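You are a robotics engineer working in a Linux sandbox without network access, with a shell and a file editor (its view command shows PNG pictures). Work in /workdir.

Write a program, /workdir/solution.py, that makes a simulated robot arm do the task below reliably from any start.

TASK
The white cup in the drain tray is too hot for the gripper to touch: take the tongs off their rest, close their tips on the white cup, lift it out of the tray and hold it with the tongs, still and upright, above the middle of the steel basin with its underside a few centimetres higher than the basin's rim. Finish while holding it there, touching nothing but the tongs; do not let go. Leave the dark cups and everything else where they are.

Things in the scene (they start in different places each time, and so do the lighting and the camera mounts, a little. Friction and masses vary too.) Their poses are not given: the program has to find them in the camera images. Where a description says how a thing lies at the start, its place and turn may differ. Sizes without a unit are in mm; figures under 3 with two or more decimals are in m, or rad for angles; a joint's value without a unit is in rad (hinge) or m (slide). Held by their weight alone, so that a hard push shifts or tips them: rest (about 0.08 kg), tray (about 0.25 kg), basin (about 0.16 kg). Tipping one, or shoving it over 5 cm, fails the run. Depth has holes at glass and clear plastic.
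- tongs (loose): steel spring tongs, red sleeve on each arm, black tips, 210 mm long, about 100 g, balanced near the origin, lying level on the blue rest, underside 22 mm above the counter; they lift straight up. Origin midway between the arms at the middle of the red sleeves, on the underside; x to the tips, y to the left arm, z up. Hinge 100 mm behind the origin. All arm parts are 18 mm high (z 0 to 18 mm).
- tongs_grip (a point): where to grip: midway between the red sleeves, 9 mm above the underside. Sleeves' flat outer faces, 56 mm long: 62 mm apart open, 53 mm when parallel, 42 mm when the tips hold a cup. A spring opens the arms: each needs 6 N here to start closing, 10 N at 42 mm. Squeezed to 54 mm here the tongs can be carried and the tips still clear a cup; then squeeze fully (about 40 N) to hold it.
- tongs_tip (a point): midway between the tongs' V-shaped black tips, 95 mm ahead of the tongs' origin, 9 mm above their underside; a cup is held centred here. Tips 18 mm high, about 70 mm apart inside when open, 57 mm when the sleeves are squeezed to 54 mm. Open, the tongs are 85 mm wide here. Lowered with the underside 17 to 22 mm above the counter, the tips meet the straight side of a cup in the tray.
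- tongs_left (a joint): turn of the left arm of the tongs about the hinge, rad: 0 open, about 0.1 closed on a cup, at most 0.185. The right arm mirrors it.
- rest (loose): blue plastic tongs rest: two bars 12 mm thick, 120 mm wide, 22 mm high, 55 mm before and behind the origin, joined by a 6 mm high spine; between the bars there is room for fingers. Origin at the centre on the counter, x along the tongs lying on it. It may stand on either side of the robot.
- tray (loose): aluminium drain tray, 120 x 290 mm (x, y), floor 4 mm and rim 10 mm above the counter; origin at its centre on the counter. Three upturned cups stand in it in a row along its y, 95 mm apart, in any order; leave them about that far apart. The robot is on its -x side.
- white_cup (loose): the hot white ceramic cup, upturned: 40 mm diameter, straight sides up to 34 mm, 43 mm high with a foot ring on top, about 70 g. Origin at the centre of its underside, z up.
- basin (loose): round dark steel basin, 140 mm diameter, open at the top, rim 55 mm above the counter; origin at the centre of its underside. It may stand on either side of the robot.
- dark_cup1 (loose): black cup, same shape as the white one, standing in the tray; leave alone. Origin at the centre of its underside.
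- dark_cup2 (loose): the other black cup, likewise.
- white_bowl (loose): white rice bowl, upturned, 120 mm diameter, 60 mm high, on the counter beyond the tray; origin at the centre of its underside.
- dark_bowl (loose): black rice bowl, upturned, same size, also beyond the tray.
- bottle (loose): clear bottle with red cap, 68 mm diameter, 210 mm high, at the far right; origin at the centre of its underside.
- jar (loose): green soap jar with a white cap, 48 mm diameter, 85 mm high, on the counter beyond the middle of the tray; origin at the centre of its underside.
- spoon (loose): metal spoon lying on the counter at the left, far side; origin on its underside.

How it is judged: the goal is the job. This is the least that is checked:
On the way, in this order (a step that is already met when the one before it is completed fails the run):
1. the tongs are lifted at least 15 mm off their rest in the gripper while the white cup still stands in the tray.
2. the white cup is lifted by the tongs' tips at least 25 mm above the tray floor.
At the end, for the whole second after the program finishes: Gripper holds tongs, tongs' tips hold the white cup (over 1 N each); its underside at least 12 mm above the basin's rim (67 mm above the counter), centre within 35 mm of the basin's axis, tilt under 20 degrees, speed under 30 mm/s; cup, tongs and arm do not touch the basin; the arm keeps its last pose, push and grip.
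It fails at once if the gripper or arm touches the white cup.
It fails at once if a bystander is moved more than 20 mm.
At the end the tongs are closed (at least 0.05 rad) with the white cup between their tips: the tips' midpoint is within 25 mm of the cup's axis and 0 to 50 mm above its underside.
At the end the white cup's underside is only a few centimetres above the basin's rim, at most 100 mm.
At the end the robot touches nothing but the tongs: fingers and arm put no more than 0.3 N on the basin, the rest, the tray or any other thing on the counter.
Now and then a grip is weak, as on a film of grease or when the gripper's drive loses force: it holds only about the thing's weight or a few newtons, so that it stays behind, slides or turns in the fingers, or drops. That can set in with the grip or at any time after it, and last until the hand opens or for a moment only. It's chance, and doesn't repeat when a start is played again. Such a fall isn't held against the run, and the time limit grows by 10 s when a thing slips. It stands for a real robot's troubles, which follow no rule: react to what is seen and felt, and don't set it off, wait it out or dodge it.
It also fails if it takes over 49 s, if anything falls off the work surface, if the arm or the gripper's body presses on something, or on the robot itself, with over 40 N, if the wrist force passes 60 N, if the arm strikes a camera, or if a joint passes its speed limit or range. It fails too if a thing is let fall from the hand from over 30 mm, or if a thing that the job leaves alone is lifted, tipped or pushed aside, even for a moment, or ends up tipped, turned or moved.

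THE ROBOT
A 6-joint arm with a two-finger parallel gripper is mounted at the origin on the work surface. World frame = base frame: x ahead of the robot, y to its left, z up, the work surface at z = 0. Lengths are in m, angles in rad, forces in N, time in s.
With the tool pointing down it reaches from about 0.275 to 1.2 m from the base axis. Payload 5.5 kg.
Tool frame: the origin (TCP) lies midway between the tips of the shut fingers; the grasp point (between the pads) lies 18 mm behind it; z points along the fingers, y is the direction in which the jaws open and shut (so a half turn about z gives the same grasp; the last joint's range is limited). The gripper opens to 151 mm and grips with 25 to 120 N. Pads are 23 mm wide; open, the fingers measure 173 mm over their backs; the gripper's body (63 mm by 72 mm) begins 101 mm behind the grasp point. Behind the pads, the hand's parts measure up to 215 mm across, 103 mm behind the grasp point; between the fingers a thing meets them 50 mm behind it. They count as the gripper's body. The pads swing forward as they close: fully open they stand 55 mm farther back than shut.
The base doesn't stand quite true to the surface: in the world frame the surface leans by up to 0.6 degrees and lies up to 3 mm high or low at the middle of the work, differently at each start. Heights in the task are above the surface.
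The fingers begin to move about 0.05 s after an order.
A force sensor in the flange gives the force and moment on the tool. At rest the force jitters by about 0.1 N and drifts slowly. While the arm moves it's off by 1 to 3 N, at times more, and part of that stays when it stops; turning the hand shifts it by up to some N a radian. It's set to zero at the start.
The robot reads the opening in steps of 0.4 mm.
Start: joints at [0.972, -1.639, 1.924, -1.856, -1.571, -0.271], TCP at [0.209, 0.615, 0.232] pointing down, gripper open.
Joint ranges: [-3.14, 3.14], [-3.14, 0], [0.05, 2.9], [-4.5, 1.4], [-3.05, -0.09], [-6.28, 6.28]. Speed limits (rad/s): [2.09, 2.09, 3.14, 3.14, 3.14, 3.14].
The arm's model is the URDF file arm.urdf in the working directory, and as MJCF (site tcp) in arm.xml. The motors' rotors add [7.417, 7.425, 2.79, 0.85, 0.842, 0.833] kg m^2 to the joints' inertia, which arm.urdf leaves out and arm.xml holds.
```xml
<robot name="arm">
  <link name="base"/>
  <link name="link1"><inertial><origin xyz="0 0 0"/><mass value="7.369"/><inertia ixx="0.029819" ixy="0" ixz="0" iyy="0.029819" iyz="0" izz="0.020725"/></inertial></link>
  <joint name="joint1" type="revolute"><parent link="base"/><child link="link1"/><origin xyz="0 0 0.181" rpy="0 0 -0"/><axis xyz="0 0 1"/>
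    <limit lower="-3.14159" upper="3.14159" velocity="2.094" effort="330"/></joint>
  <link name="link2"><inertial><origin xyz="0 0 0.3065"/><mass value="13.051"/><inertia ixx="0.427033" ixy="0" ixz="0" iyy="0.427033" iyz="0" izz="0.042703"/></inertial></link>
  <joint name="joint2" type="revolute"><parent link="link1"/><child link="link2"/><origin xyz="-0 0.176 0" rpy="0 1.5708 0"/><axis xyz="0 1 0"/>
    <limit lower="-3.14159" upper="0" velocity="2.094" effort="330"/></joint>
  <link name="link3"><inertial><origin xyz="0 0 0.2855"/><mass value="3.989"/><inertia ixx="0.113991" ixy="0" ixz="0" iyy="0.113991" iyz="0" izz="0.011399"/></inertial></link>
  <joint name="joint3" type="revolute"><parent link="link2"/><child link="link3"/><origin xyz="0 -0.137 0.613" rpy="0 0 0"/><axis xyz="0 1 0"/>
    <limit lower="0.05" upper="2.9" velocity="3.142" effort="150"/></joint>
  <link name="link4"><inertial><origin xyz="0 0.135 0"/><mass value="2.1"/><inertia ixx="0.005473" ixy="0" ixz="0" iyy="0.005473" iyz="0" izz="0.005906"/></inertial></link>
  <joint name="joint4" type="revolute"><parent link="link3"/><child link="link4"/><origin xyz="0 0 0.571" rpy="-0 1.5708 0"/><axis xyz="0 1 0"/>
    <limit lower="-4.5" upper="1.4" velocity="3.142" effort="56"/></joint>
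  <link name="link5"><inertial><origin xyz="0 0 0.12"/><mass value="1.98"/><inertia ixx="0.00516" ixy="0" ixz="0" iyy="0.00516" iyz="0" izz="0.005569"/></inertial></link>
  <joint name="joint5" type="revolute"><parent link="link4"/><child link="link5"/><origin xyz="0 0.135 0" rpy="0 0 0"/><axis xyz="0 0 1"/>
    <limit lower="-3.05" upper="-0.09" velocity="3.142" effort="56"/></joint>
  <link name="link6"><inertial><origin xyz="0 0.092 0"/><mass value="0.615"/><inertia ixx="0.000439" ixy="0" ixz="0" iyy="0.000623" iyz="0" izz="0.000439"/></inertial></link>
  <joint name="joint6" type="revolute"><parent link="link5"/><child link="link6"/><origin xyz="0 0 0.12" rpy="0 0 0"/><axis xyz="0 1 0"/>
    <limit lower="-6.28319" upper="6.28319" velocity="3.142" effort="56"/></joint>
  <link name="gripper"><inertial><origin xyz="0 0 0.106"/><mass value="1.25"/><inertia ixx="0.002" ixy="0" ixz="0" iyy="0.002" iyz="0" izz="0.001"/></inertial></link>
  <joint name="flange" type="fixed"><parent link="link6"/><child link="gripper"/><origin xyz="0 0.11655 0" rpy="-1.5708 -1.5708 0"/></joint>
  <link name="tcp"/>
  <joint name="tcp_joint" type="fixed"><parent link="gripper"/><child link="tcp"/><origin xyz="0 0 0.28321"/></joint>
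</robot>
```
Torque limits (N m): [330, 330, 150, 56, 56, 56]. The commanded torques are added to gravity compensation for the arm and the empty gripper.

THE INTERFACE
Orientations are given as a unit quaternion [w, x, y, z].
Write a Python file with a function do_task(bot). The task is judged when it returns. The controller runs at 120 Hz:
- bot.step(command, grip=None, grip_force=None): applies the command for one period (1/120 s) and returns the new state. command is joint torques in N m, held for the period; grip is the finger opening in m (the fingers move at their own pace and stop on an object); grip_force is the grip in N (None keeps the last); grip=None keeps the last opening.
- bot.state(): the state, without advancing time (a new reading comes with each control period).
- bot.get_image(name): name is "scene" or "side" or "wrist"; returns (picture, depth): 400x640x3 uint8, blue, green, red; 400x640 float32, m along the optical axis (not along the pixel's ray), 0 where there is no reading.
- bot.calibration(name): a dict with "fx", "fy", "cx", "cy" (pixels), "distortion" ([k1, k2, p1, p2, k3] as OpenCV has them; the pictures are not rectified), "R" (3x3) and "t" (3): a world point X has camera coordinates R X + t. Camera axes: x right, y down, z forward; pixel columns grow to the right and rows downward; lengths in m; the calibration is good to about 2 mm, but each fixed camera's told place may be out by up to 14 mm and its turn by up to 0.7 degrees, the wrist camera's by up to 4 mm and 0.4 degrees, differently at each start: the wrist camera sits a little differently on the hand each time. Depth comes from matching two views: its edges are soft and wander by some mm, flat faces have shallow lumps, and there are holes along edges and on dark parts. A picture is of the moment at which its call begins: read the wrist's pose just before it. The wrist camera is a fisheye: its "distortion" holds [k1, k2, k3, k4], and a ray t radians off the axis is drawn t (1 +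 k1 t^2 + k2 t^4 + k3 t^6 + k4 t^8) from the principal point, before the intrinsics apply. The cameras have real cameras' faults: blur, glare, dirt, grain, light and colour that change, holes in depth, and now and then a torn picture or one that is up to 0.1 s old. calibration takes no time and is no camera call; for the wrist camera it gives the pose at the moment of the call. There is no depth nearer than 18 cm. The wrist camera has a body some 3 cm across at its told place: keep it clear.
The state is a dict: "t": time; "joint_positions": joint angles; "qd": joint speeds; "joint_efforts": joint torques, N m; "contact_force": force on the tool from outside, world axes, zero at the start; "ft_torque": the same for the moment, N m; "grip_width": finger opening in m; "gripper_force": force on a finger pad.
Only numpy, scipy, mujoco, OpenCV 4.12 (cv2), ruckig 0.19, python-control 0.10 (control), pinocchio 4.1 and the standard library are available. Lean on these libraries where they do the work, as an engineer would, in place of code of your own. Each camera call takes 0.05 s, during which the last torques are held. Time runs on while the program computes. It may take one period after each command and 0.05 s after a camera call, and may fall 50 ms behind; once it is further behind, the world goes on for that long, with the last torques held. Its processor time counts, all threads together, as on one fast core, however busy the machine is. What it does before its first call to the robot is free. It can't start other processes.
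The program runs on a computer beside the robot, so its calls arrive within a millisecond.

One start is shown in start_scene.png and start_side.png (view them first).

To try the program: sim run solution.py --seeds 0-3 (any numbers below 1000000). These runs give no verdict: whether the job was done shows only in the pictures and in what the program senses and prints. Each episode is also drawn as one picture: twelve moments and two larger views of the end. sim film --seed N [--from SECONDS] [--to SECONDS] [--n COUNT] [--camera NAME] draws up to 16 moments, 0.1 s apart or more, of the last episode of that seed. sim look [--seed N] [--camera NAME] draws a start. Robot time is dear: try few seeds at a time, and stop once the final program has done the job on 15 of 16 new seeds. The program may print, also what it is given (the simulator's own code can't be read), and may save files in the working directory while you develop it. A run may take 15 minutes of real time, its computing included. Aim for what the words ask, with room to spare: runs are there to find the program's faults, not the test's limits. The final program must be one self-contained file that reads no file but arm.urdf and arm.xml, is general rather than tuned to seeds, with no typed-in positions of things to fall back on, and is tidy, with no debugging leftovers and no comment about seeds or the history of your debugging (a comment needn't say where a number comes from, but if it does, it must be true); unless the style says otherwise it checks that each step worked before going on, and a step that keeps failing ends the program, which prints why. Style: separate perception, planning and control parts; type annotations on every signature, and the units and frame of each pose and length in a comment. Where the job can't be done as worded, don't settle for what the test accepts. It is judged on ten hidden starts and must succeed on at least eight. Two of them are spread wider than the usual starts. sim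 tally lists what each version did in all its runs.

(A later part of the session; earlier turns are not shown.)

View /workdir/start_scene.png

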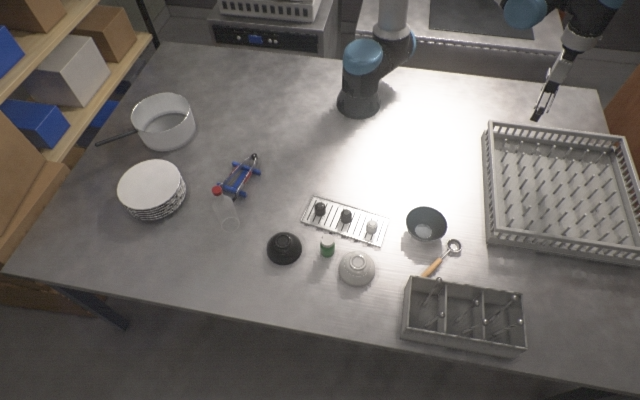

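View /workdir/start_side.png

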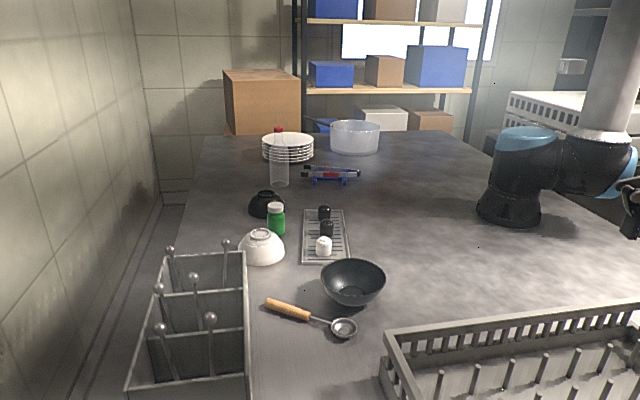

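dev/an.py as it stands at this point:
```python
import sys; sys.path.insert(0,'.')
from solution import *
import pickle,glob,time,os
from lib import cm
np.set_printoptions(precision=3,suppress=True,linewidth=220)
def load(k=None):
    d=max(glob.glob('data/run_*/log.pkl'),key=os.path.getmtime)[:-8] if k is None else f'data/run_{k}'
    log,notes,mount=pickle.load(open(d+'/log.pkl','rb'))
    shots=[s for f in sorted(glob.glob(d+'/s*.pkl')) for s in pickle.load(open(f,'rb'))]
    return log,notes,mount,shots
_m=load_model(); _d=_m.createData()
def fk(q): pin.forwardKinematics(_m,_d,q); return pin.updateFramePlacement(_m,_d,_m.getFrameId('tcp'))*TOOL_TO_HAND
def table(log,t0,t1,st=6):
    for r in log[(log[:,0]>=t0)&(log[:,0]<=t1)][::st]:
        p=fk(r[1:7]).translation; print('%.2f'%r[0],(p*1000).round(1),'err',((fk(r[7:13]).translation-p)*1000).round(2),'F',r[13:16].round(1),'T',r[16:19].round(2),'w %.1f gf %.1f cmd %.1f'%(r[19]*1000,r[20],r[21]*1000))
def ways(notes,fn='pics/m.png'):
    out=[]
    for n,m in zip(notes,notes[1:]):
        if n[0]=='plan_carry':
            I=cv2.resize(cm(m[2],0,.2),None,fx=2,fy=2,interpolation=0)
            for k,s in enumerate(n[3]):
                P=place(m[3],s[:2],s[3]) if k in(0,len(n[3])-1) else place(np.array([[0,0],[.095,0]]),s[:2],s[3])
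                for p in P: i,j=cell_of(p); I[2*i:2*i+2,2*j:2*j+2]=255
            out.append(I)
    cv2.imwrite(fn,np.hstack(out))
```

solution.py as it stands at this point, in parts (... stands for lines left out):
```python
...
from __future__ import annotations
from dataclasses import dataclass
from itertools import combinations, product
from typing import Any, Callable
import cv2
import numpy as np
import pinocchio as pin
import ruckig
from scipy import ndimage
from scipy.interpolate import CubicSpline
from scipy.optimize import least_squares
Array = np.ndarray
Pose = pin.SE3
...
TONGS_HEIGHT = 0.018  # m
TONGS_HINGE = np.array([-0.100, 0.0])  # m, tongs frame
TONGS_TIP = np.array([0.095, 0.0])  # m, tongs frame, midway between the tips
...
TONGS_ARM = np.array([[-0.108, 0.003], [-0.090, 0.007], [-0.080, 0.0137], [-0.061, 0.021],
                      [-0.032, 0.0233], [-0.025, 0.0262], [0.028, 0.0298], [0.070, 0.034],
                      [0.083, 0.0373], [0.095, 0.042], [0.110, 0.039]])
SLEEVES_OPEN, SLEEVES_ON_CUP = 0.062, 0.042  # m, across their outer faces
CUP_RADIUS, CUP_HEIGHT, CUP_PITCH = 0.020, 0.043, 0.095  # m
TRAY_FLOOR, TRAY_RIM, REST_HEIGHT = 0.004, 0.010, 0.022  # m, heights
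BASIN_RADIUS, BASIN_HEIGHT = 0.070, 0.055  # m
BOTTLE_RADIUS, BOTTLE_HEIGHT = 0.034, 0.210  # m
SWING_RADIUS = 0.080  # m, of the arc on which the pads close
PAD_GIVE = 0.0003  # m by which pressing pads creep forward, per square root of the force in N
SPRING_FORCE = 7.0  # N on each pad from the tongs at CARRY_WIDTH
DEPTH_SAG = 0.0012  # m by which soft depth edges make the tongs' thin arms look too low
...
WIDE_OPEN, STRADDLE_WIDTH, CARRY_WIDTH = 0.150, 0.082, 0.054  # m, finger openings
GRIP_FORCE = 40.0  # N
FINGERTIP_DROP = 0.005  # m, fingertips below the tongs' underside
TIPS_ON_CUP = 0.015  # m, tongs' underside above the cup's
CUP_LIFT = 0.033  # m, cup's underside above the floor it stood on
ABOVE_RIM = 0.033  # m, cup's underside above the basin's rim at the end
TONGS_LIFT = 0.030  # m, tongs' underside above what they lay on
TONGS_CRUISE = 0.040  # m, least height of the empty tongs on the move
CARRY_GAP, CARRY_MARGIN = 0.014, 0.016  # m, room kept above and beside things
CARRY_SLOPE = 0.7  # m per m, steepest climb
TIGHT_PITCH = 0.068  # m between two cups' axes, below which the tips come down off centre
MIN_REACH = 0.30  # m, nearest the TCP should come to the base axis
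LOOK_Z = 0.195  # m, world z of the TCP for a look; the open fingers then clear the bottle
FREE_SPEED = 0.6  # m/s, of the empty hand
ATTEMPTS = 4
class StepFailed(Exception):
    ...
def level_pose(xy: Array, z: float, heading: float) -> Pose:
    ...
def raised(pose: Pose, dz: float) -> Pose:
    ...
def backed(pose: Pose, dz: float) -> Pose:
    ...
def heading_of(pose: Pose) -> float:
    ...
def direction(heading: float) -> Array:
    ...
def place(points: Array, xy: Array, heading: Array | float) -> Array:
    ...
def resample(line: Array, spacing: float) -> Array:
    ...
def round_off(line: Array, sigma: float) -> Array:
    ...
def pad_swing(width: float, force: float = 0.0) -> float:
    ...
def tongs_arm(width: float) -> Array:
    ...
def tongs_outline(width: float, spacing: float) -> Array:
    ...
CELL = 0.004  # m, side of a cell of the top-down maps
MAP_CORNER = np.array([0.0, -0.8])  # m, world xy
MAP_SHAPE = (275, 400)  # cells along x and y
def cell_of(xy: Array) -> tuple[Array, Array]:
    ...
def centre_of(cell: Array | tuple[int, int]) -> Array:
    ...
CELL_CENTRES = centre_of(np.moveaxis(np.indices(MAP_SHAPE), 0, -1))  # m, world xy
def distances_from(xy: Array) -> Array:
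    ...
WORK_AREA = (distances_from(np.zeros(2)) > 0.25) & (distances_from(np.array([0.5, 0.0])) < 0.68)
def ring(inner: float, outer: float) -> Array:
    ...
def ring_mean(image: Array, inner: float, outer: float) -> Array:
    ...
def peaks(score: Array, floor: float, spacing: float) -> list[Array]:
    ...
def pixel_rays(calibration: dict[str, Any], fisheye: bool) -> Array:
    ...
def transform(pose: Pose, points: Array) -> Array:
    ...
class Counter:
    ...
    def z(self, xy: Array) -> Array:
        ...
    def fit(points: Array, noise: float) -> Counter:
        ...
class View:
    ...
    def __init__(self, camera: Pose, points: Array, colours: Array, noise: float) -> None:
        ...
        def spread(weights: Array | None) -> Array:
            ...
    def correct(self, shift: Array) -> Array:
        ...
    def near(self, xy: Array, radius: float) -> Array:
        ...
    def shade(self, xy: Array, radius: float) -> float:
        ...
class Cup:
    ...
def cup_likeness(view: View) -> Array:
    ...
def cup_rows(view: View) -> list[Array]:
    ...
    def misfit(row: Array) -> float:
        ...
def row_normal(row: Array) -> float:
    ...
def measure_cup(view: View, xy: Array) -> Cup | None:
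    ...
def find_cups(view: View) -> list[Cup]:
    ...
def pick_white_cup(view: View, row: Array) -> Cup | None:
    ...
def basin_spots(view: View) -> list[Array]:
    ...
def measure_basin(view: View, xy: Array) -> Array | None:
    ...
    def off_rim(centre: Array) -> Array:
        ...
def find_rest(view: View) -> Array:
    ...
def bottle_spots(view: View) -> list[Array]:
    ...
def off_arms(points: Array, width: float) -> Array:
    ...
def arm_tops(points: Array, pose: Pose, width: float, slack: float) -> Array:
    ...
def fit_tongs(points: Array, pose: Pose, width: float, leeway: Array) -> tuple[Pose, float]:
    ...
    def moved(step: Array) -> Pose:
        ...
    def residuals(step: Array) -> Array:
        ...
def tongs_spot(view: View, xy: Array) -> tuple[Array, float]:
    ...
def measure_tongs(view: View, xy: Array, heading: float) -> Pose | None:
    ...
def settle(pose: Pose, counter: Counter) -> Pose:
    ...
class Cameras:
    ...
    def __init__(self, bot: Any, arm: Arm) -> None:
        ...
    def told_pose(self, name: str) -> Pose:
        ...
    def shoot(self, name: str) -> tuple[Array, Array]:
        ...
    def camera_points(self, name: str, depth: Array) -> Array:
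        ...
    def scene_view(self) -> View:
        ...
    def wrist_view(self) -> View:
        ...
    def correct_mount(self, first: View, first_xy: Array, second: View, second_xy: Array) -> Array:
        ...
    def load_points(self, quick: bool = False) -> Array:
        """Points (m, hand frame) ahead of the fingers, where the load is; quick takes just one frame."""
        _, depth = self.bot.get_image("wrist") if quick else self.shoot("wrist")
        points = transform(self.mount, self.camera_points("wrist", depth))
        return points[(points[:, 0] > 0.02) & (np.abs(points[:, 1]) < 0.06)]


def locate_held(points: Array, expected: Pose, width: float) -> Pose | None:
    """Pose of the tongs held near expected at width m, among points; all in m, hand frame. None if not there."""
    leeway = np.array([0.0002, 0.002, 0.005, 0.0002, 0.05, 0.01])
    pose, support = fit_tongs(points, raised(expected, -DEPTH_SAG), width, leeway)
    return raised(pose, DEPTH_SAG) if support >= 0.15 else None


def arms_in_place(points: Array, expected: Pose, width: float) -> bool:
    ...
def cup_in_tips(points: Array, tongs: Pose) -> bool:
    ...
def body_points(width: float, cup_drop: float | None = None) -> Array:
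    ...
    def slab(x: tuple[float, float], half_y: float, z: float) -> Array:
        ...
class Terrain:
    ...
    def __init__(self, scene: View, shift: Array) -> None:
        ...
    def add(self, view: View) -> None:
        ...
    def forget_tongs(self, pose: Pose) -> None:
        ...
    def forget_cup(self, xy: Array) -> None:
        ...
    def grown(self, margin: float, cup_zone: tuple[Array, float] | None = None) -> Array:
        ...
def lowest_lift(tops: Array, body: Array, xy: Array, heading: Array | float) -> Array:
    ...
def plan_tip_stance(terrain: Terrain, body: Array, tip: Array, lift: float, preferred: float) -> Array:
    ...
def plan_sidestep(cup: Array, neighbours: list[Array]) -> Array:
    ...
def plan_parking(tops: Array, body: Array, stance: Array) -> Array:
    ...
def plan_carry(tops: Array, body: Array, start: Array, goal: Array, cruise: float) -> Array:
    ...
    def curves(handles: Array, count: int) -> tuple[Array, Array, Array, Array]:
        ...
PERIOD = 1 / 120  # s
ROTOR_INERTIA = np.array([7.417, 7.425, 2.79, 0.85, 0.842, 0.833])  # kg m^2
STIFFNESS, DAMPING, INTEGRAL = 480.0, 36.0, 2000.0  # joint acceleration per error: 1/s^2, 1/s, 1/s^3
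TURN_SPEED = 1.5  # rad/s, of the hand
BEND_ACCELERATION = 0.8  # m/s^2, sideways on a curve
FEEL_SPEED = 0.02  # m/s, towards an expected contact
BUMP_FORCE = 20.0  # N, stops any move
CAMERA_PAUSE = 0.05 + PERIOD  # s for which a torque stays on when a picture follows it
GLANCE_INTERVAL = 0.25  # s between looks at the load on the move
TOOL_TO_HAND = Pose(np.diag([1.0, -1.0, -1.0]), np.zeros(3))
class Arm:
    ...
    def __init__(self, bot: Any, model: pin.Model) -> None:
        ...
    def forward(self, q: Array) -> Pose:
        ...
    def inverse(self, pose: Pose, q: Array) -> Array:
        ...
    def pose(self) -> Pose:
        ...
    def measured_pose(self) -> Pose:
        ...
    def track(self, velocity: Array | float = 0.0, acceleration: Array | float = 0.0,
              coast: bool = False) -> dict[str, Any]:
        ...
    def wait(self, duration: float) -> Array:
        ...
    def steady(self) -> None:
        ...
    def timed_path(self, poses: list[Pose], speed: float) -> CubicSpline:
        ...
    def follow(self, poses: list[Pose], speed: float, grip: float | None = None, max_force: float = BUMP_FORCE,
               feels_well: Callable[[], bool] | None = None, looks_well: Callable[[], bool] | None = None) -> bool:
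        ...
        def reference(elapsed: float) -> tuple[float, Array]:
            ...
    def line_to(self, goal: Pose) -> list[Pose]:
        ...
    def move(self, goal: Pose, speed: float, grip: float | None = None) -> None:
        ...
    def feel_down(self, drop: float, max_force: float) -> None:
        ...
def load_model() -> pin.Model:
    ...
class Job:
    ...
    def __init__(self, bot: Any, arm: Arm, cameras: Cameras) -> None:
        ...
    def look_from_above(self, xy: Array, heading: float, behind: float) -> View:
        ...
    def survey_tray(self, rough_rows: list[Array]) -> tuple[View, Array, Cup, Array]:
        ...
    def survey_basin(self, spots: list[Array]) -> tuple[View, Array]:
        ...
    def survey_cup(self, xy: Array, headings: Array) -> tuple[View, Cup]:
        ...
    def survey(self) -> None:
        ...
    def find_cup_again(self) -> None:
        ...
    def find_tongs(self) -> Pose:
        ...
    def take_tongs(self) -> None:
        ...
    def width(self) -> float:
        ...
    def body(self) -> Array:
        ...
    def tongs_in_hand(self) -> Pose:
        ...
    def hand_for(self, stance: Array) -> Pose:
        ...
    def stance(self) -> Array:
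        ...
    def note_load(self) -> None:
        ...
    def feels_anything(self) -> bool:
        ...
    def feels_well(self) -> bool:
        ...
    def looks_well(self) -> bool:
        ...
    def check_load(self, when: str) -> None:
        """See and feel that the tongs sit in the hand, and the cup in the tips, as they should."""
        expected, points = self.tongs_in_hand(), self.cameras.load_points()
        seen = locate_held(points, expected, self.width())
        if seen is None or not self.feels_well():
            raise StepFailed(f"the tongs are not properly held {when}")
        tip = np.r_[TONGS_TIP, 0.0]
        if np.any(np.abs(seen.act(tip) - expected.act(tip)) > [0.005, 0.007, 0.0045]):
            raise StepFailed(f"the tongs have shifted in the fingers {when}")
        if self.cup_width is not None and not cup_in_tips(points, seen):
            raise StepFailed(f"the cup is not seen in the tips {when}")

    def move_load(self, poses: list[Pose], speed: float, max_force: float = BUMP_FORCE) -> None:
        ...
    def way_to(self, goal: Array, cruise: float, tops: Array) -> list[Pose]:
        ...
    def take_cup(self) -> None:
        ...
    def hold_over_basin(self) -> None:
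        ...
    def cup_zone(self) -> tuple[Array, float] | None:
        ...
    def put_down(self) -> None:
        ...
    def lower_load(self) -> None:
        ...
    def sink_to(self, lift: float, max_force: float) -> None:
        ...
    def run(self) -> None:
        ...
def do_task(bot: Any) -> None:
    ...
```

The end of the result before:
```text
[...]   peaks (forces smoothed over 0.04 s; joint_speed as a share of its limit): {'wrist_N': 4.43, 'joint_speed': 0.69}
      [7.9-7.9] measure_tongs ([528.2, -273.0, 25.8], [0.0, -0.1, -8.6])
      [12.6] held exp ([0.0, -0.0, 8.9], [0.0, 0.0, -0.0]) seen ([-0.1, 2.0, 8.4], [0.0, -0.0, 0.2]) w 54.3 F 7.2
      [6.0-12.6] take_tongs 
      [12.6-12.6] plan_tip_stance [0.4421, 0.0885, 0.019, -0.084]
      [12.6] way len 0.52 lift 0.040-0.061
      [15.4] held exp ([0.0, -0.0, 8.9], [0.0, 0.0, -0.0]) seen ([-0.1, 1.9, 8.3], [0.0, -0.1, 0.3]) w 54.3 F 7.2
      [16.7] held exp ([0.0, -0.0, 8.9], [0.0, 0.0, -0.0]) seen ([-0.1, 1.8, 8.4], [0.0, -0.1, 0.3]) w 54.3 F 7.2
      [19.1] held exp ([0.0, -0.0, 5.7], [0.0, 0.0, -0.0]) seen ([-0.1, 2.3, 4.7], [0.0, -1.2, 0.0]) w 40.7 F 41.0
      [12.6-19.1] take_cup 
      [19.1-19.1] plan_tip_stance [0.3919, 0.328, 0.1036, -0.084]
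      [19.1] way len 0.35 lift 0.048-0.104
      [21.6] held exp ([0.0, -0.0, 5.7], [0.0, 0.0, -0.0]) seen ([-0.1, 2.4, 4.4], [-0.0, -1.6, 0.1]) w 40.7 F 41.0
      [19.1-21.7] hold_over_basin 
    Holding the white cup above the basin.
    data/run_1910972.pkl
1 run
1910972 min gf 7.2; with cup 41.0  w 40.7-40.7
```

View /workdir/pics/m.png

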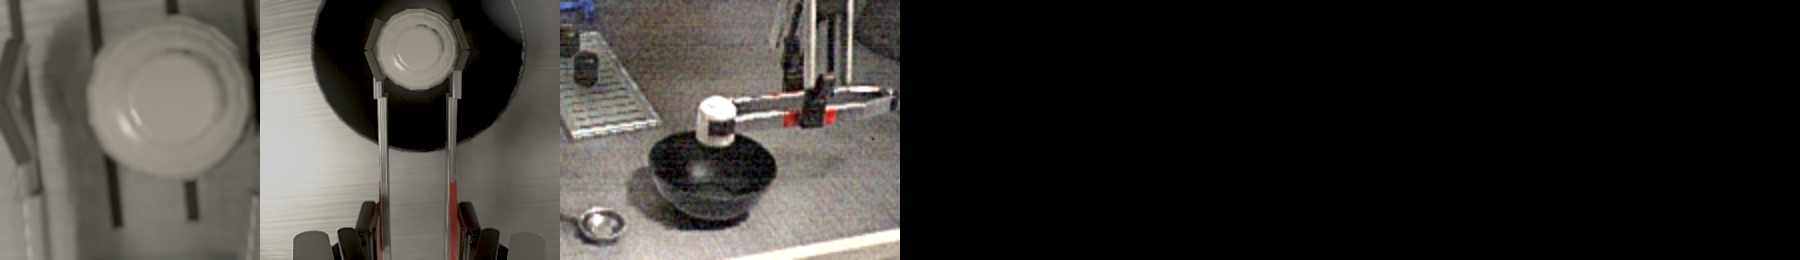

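```bash
cd /workdir; md5sum solution.py; sim run solution.py --seeds 1001-1008 | tee data/f1.txt | grep -v -e printed:
```

```text
0fdd40818d0d577ceae599cb9f3d0a67  solution.py
seed 1001: ran (23.52 s, 0.18 s of it while the program computed)
  peaks (forces smoothed over 0.04 s; joint_speed as a share of its limit): {'wrist_N': 4.14, 'joint_speed': 0.7}
    Holding the white cup above the basin.
seed 1002: ran (22.79 s, 0.17 s of it while the program computed)
  peaks (forces smoothed over 0.04 s; joint_speed as a share of its limit): {'wrist_N': 5.06, 'joint_speed': 0.64}
    Holding the white cup above the basin.
seed 1003: ran (24.04 s, 0.17 s of it while the program computed)
  peaks (forces smoothed over 0.04 s; joint_speed as a share of its limit): {'wrist_N': 5.34, 'joint_speed': 0.7}
    Holding the white cup above the basin.
seed 1004: ran (23.93 s, 0.19 s of it while the program computed)
  peaks (forces smoothed over 0.04 s; joint_speed as a share of its limit): {'wrist_N': 4.51, 'joint_speed': 0.7}
    Holding the white cup above the basin.
seed 1005: ran (23.5 s, 0.12 s of it while the program computed)
  peaks (forces smoothed over 0.04 s; joint_speed as a share of its limit): {'wrist_N': 4.07, 'joint_speed': 0.7}
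    Holding the white cup above the basin.
seed 1006: ran (23.05 s, 0.13 s of it while the program computed)
  peaks (forces smoothed over 0.04 s; joint_speed as a share of its limit): {'wrist_N': 5.07, 'joint_speed': 0.69}
    Holding the white cup above the basin.
seed 1007: ran (22.09 s, 0.12 s of it while the program computed)
  peaks (forces smoothed over 0.04 s; joint_speed as a share of its limit): {'wrist_N': 4.45, 'joint_speed': 0.7}
    Holding the white cup above the basin.
seed 1008: ran (23.17 s, 0.12 s of it while the program computed)
  peaks (forces smoothed over 0.04 s; joint_speed as a share of its limit): {'wrist_N': 4.54, 'joint_speed': 0.7}
    Holding the white cup above the basin.
seed 1001 drawn, picture: /workdir/pics/film_47_1001.png
seed 1002 drawn, picture: /workdir/pics/film_47_1002.png
seed 1003 drawn, picture: /workdir/pics/film_47_1003.png
seed 1004 drawn, picture: /workdir/pics/film_47_1004.png
seed 1005 drawn, picture: /workdir/pics/film_47_1005.png
seed 1006 drawn, picture: /workdir/pics/film_47_1006.png
seed 1007 drawn, picture: /workdir/pics/film_47_1007.png
seed 1008 drawn, picture: /workdir/pics/film_47_1008.png
8 run
```

```bash
cd /workdir; sim run solution.py --seeds 1009-1016 | tee data/f2.txt | grep -v -e printed: -e drawn; cat > dev/mont.py <<'EOF'
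import cv2,numpy as np,sys,re
fs=re.findall(r'/workdir/pics/\S+png',open(sys.argv[1]).read()); T=[]
for f in fs:
    im=cv2.imread(f); a=np.vstack([im[:225,:300],im[450:675,900:]]); T.append(cv2.resize(np.hstack([a,im[675:,150:450],im[675:,600:]]),None,fx=.8,fy=.8))
cv2.imwrite(sys.argv[2],np.vstack([np.hstack(T[i:i+2]) for i in range(0,len(T),2)]))
EOF
python3 dev/mont.py data/f1.txt pics/m.png; python3 dev/mont.py data/f2.txt pics/m2.png
```

View /workdir/pics/m.png

View /workdir/pics/m2.png

```text
seed 1009: ran (22.23 s, 0.12 s of it while the program computed)
  peaks (forces smoothed over 0.04 s; joint_speed as a share of its limit): {'wrist_N': 4.28, 'joint_speed': 0.69}
    Holding the white cup above the basin.
seed 1010: ran (23.22 s, 0.12 s of it while the program computed)
  peaks (forces smoothed over 0.04 s; joint_speed as a share of its limit): {'wrist_N': 5.6, 'joint_speed': 0.69}
    Holding the white cup above the basin.
seed 1011: ran (22.56 s, 0.12 s of it while the program computed)
  peaks (forces smoothed over 0.04 s; joint_speed as a share of its limit): {'wrist_N': 4.38, 'joint_speed': 0.62}
    Holding the white cup above the basin.
seed 1012: ran (22.37 s, 0.12 s of it while the program computed)
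  peaks (forces smoothed over 0.04 s; joint_speed as a share of its limit): {'wrist_N': 5.41, 'joint_speed': 0.7}
    Holding the white cup above the basin.
seed 1013: ran (22.52 s, 0.14 s of it while the program computed)
  peaks (forces smoothed over 0.04 s; joint_speed as a share of its limit): {'wrist_N': 4.94, 'joint_speed': 0.69}
    Holding the white cup above the basin.
seed 1014: ran (23.07 s, 0.12 s of it while the program computed)
  peaks (forces smoothed over 0.04 s; joint_speed as a share of its limit): {'wrist_N': 5.25, 'joint_speed': 0.7}
    Holding the white cup above the basin.
seed 1015: ran (22.49 s, 0.12 s of it while the program computed)
  peaks (forces smoothed over 0.04 s; joint_speed as a share of its limit): {'wrist_N': 5.53, 'joint_speed': 0.7}
    Holding the white cup above the basin.
seed 1016: ran (22.52 s, 0.12 s of it while the program computed)
  peaks (forces smoothed over 0.04 s; joint_speed as a share of its limit): {'wrist_N': 4.87, 'joint_speed': 0.7}
    Holding the white cup above the basin.
8 run
```

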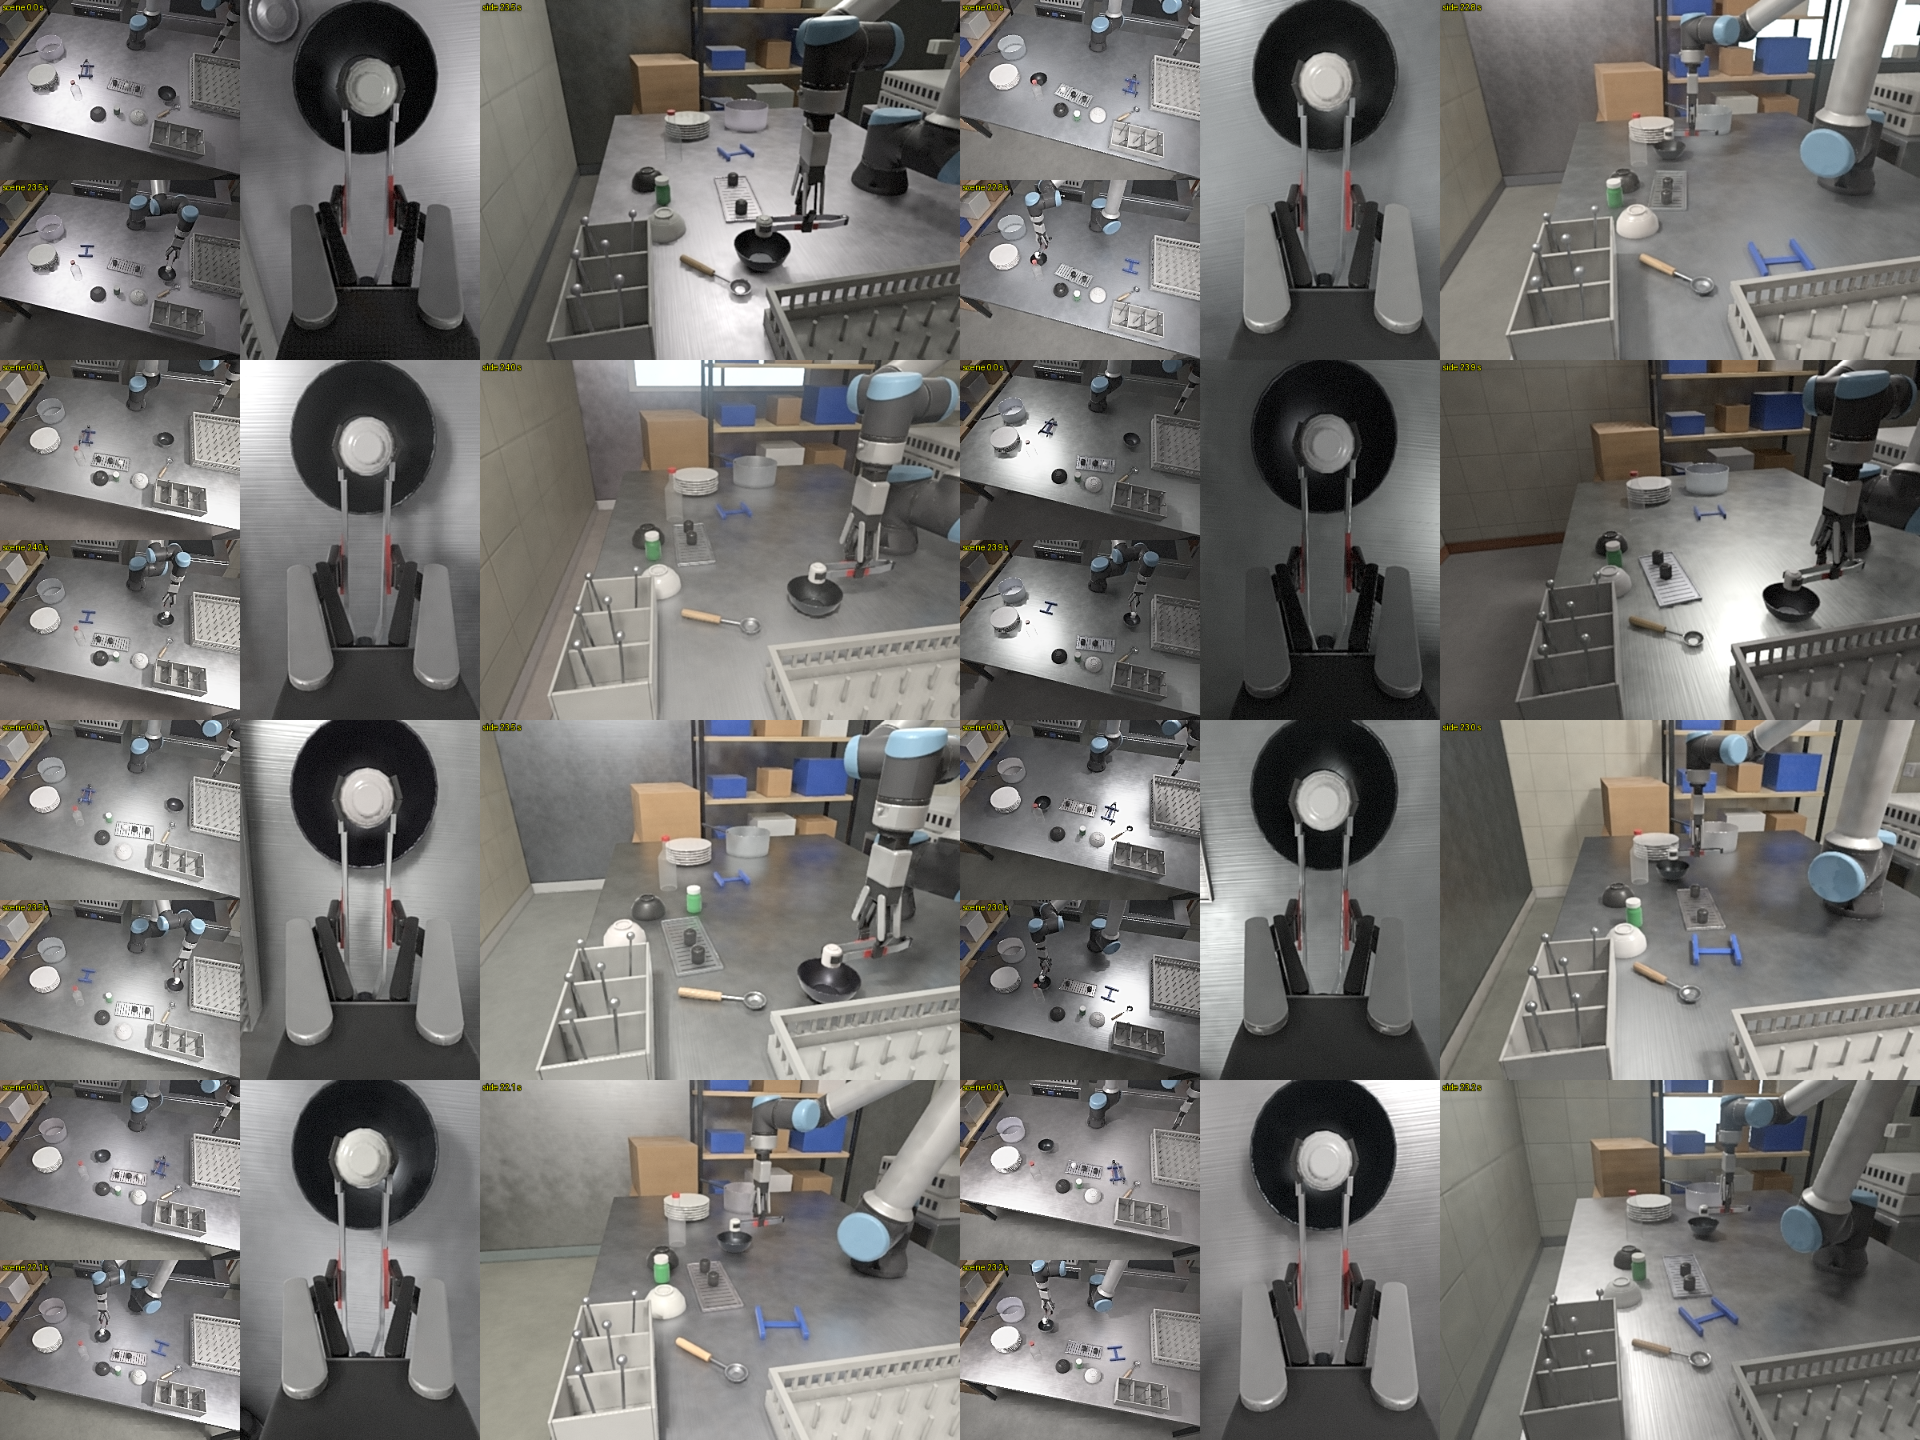

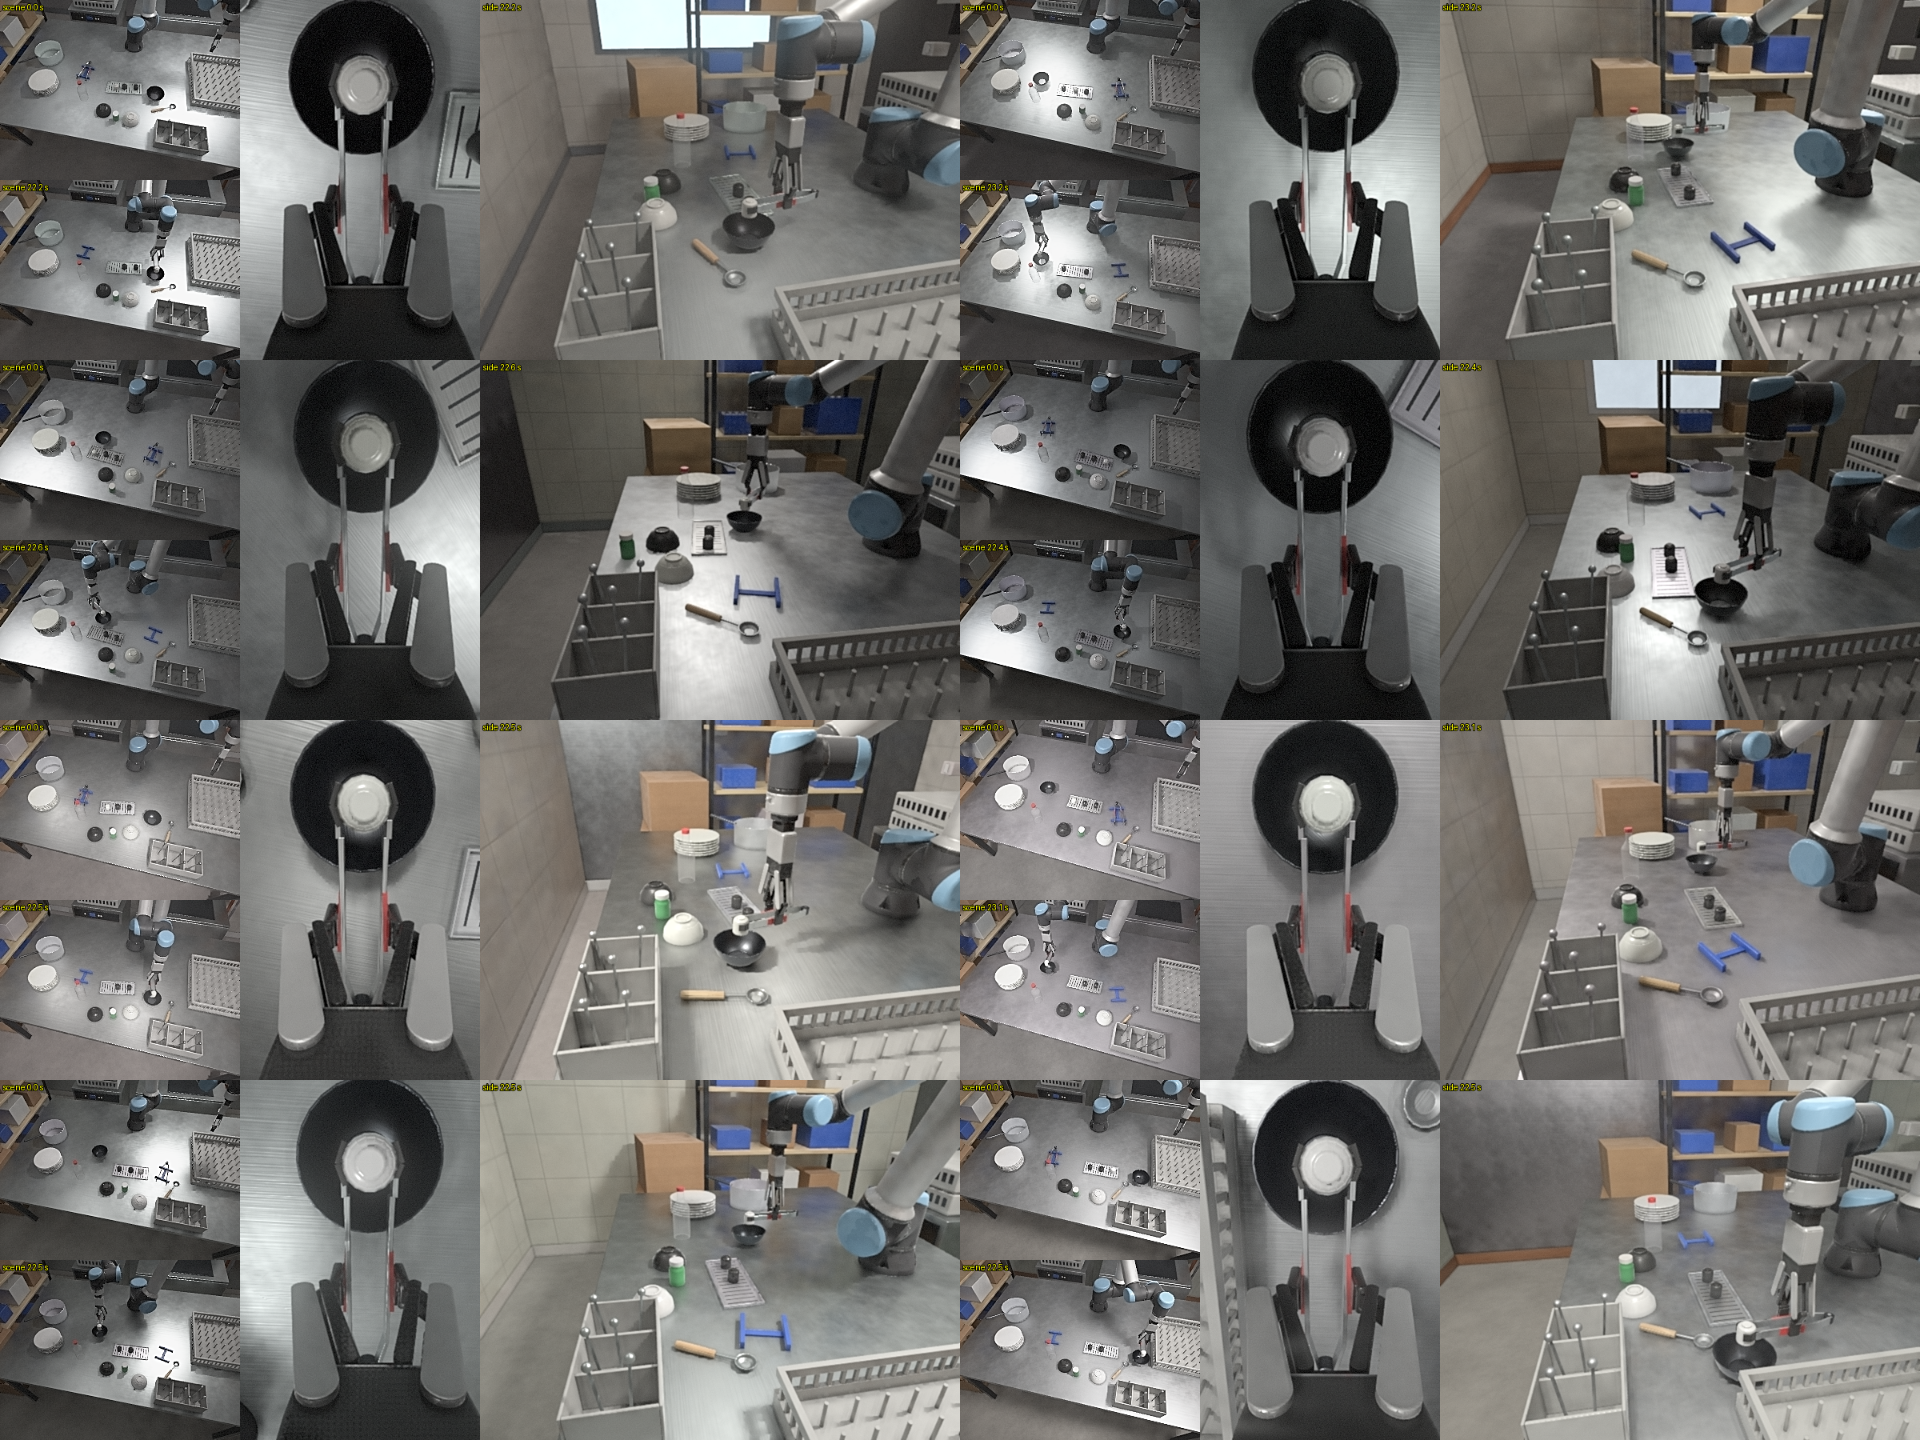

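```bash
cd /workdir; cat > dev/t7.py <<'EOF'
from an import *
import solution as S
for k in (1910972,2057179,1315588,1909407,1602475,1594358,1412510,1289682):
    log,notes,mount,shots=load(k); s=[s for s in shots if s[0]=='wrist'][-1]; R=pixel_rays(s[2],True); H=fk(s[1]['joint_positions'])
    P=transform(H*mount,R[s[4]>0]*s[4][s[4]>0,None]).astype(float); tip=(H*[n for n in notes if n[0]=='locate_held'][-1][3]).act(np.r_[TONGS_TIP,0])
    r=np.linalg.norm(P[:,:2]-tip[:2],axis=1); c=Counter.fit(P[::11],.001); h=P[:,2]-c.z(P[:,:2])
    rim=P[(abs(h-.053)<.006)&(r<.09)&(r>.05),:2]; ctr=least_squares(lambda x:np.linalg.norm(rim-x,axis=1)-.067,tip[:2],loss='cauchy',f_scale=.003).x
    top=h[(r<.013)&(h>.11)]
    print(k,'underside above rim %.0f mm'%((np.percentile(top,90)-.043-.055)*1e3) if len(top) else '', 'off axis %.1f mm'%(np.linalg.norm(ctr-tip[:2])*1e3))
class Bot:
    t=0; arm=None; w=.054; gf=7
    def state(s): return dict(t=s.t,joint_positions=s.arm.q if s.arm else np.array([0,-1.7,2.0,-1.87,-1.5708,-1.57]),qd=np.zeros(6),contact_force=np.zeros(3),grip_width=s.w,gripper_force=s.gf)
    def step(s,*a): s.t+=PERIOD; return s.state()
for cupw,w,gf,support in ((None,.054,7,None),(None,.054,0,None),(.041,.041,41,None),(.041,.063,3,None),(.041,.041,41,.01),(None,.054,7,.022)):
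    b=Bot(); a=Arm(b,load_model()); b.arm=a; b.w,b.gf=w,gf; a.q=a.inverse(level_pose([.45,.05],.04,.1),a.q)
    j=Job(b,a,None); T=Terrain.__new__(Terrain); T.tops=np.zeros(MAP_SHAPE,np.float32); T.bottles=[]; j.terrain=T
    j.counter=Counter(np.zeros(3)); j.cup=Cup(np.array([.65,0]),.004); j.held=raised(Pose.Identity(),.009); j.cup_width=cupw; j.support=support
    j.put_down(); print('put_down ok',round(b.t,1),j.tongs_xy,j.cup_xy,a.pose().translation)
EOF
python3 dev/t7.py; md5sum solution.py; sim tally | tail -30
```

```text
1910972 underside above rim 32 mm off axis 2.3 mm
2057179 underside above rim 33 mm off axis 2.0 mm
1315588 underside above rim 32 mm off axis 0.7 mm
1909407 underside above rim 33 mm off axis 0.7 mm
1602475 underside above rim 32 mm off axis 1.2 mm
1594358 underside above rim 32 mm off axis 0.8 mm
1412510 underside above rim 33 mm off axis 1.0 mm
1289682 underside above rim 32 mm off axis 0.6 mm
put_down ok 3.2 [0.45 0.05] None [0.45  0.05  0.215]
put_down ok 1.3 [0.45 0.05] None [0.45  0.05  0.215]
put_down ok 4.8 [0.45 0.05] [0.545 0.059] [0.45  0.05  0.215]
put_down ok 4.4 [0.362 0.05 ] [0.545 0.059] [0.362 0.05  0.215]
put_down ok 4.4 [0.45 0.05] [0.545 0.059] [0.45  0.05  0.215]
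put_down ok 2.9 [0.45 0.05] None [0.45  0.05  0.215]
0fdd40818d0d577ceae599cb9f3d0a67  solution.py
versions 1-4: 18 runs
version 5, dev/traced.py: 1 runs, on seeds 1; peak wrist force 17 N, highest fall 1 mm, largest shift of a thing to be left alone 0 mm
version 6, dev/traced.py: 4 runs, on seeds 2-5; peak wrist force 5 N, highest fall 0 mm, largest shift of a thing to be left alone 0 mm
version 7, dev/traced.py: 8 runs, on seeds 7-14; peak wrist force 5 N, highest fall 1 mm, largest shift of a thing to be left alone 0 mm
version 8, dev/traced.py: 1 runs, on seeds 7; peak wrist force 18 N, highest fall 20 mm, largest shift of a thing to be left alone 0 mm
version 9, dev/traced.py: 1 runs, on seeds 14; peak wrist force 29 N, highest fall 20 mm, largest shift of a thing to be left alone 0 mm
version 10, dev/traced.py: 1 runs, on seeds 15; peak wrist force 5 N, highest fall 23 mm, largest shift of a thing to be left alone 0 mm
version 11, dev/traced.py: 1 runs, on seeds 16; peak wrist force 6 N, highest fall 40 mm, largest shift of a thing to be left alone 0 mm
version 12, dev/traced.py: 1 runs, on seeds 17; peak wrist force 13 N, highest fall 1 mm, largest shift of a thing to be left alone 0 mm
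version 13, dev/traced.py: 1 runs, on seeds 18; peak wrist force 12 N, highest fall 13 mm, largest shift of a thing to be left alone 0 mm
version 14, dev/traced.py: 1 runs, on seeds 19; peak wrist force 14 N, highest fall 15 mm, largest shift of a thing to be left alone 0 mm
version 15, dev/traced.py: 1 runs, on seeds 17; peak wrist force 4 N, highest fall 0 mm, largest shift of a thing to be left alone 0 mm
version 16, solution.py as it stands: 16 runs, on seeds 1001-1016; peak wrist force 6 N, highest fall 0 mm, largest shift of a thing to be left alone 0 mm
```

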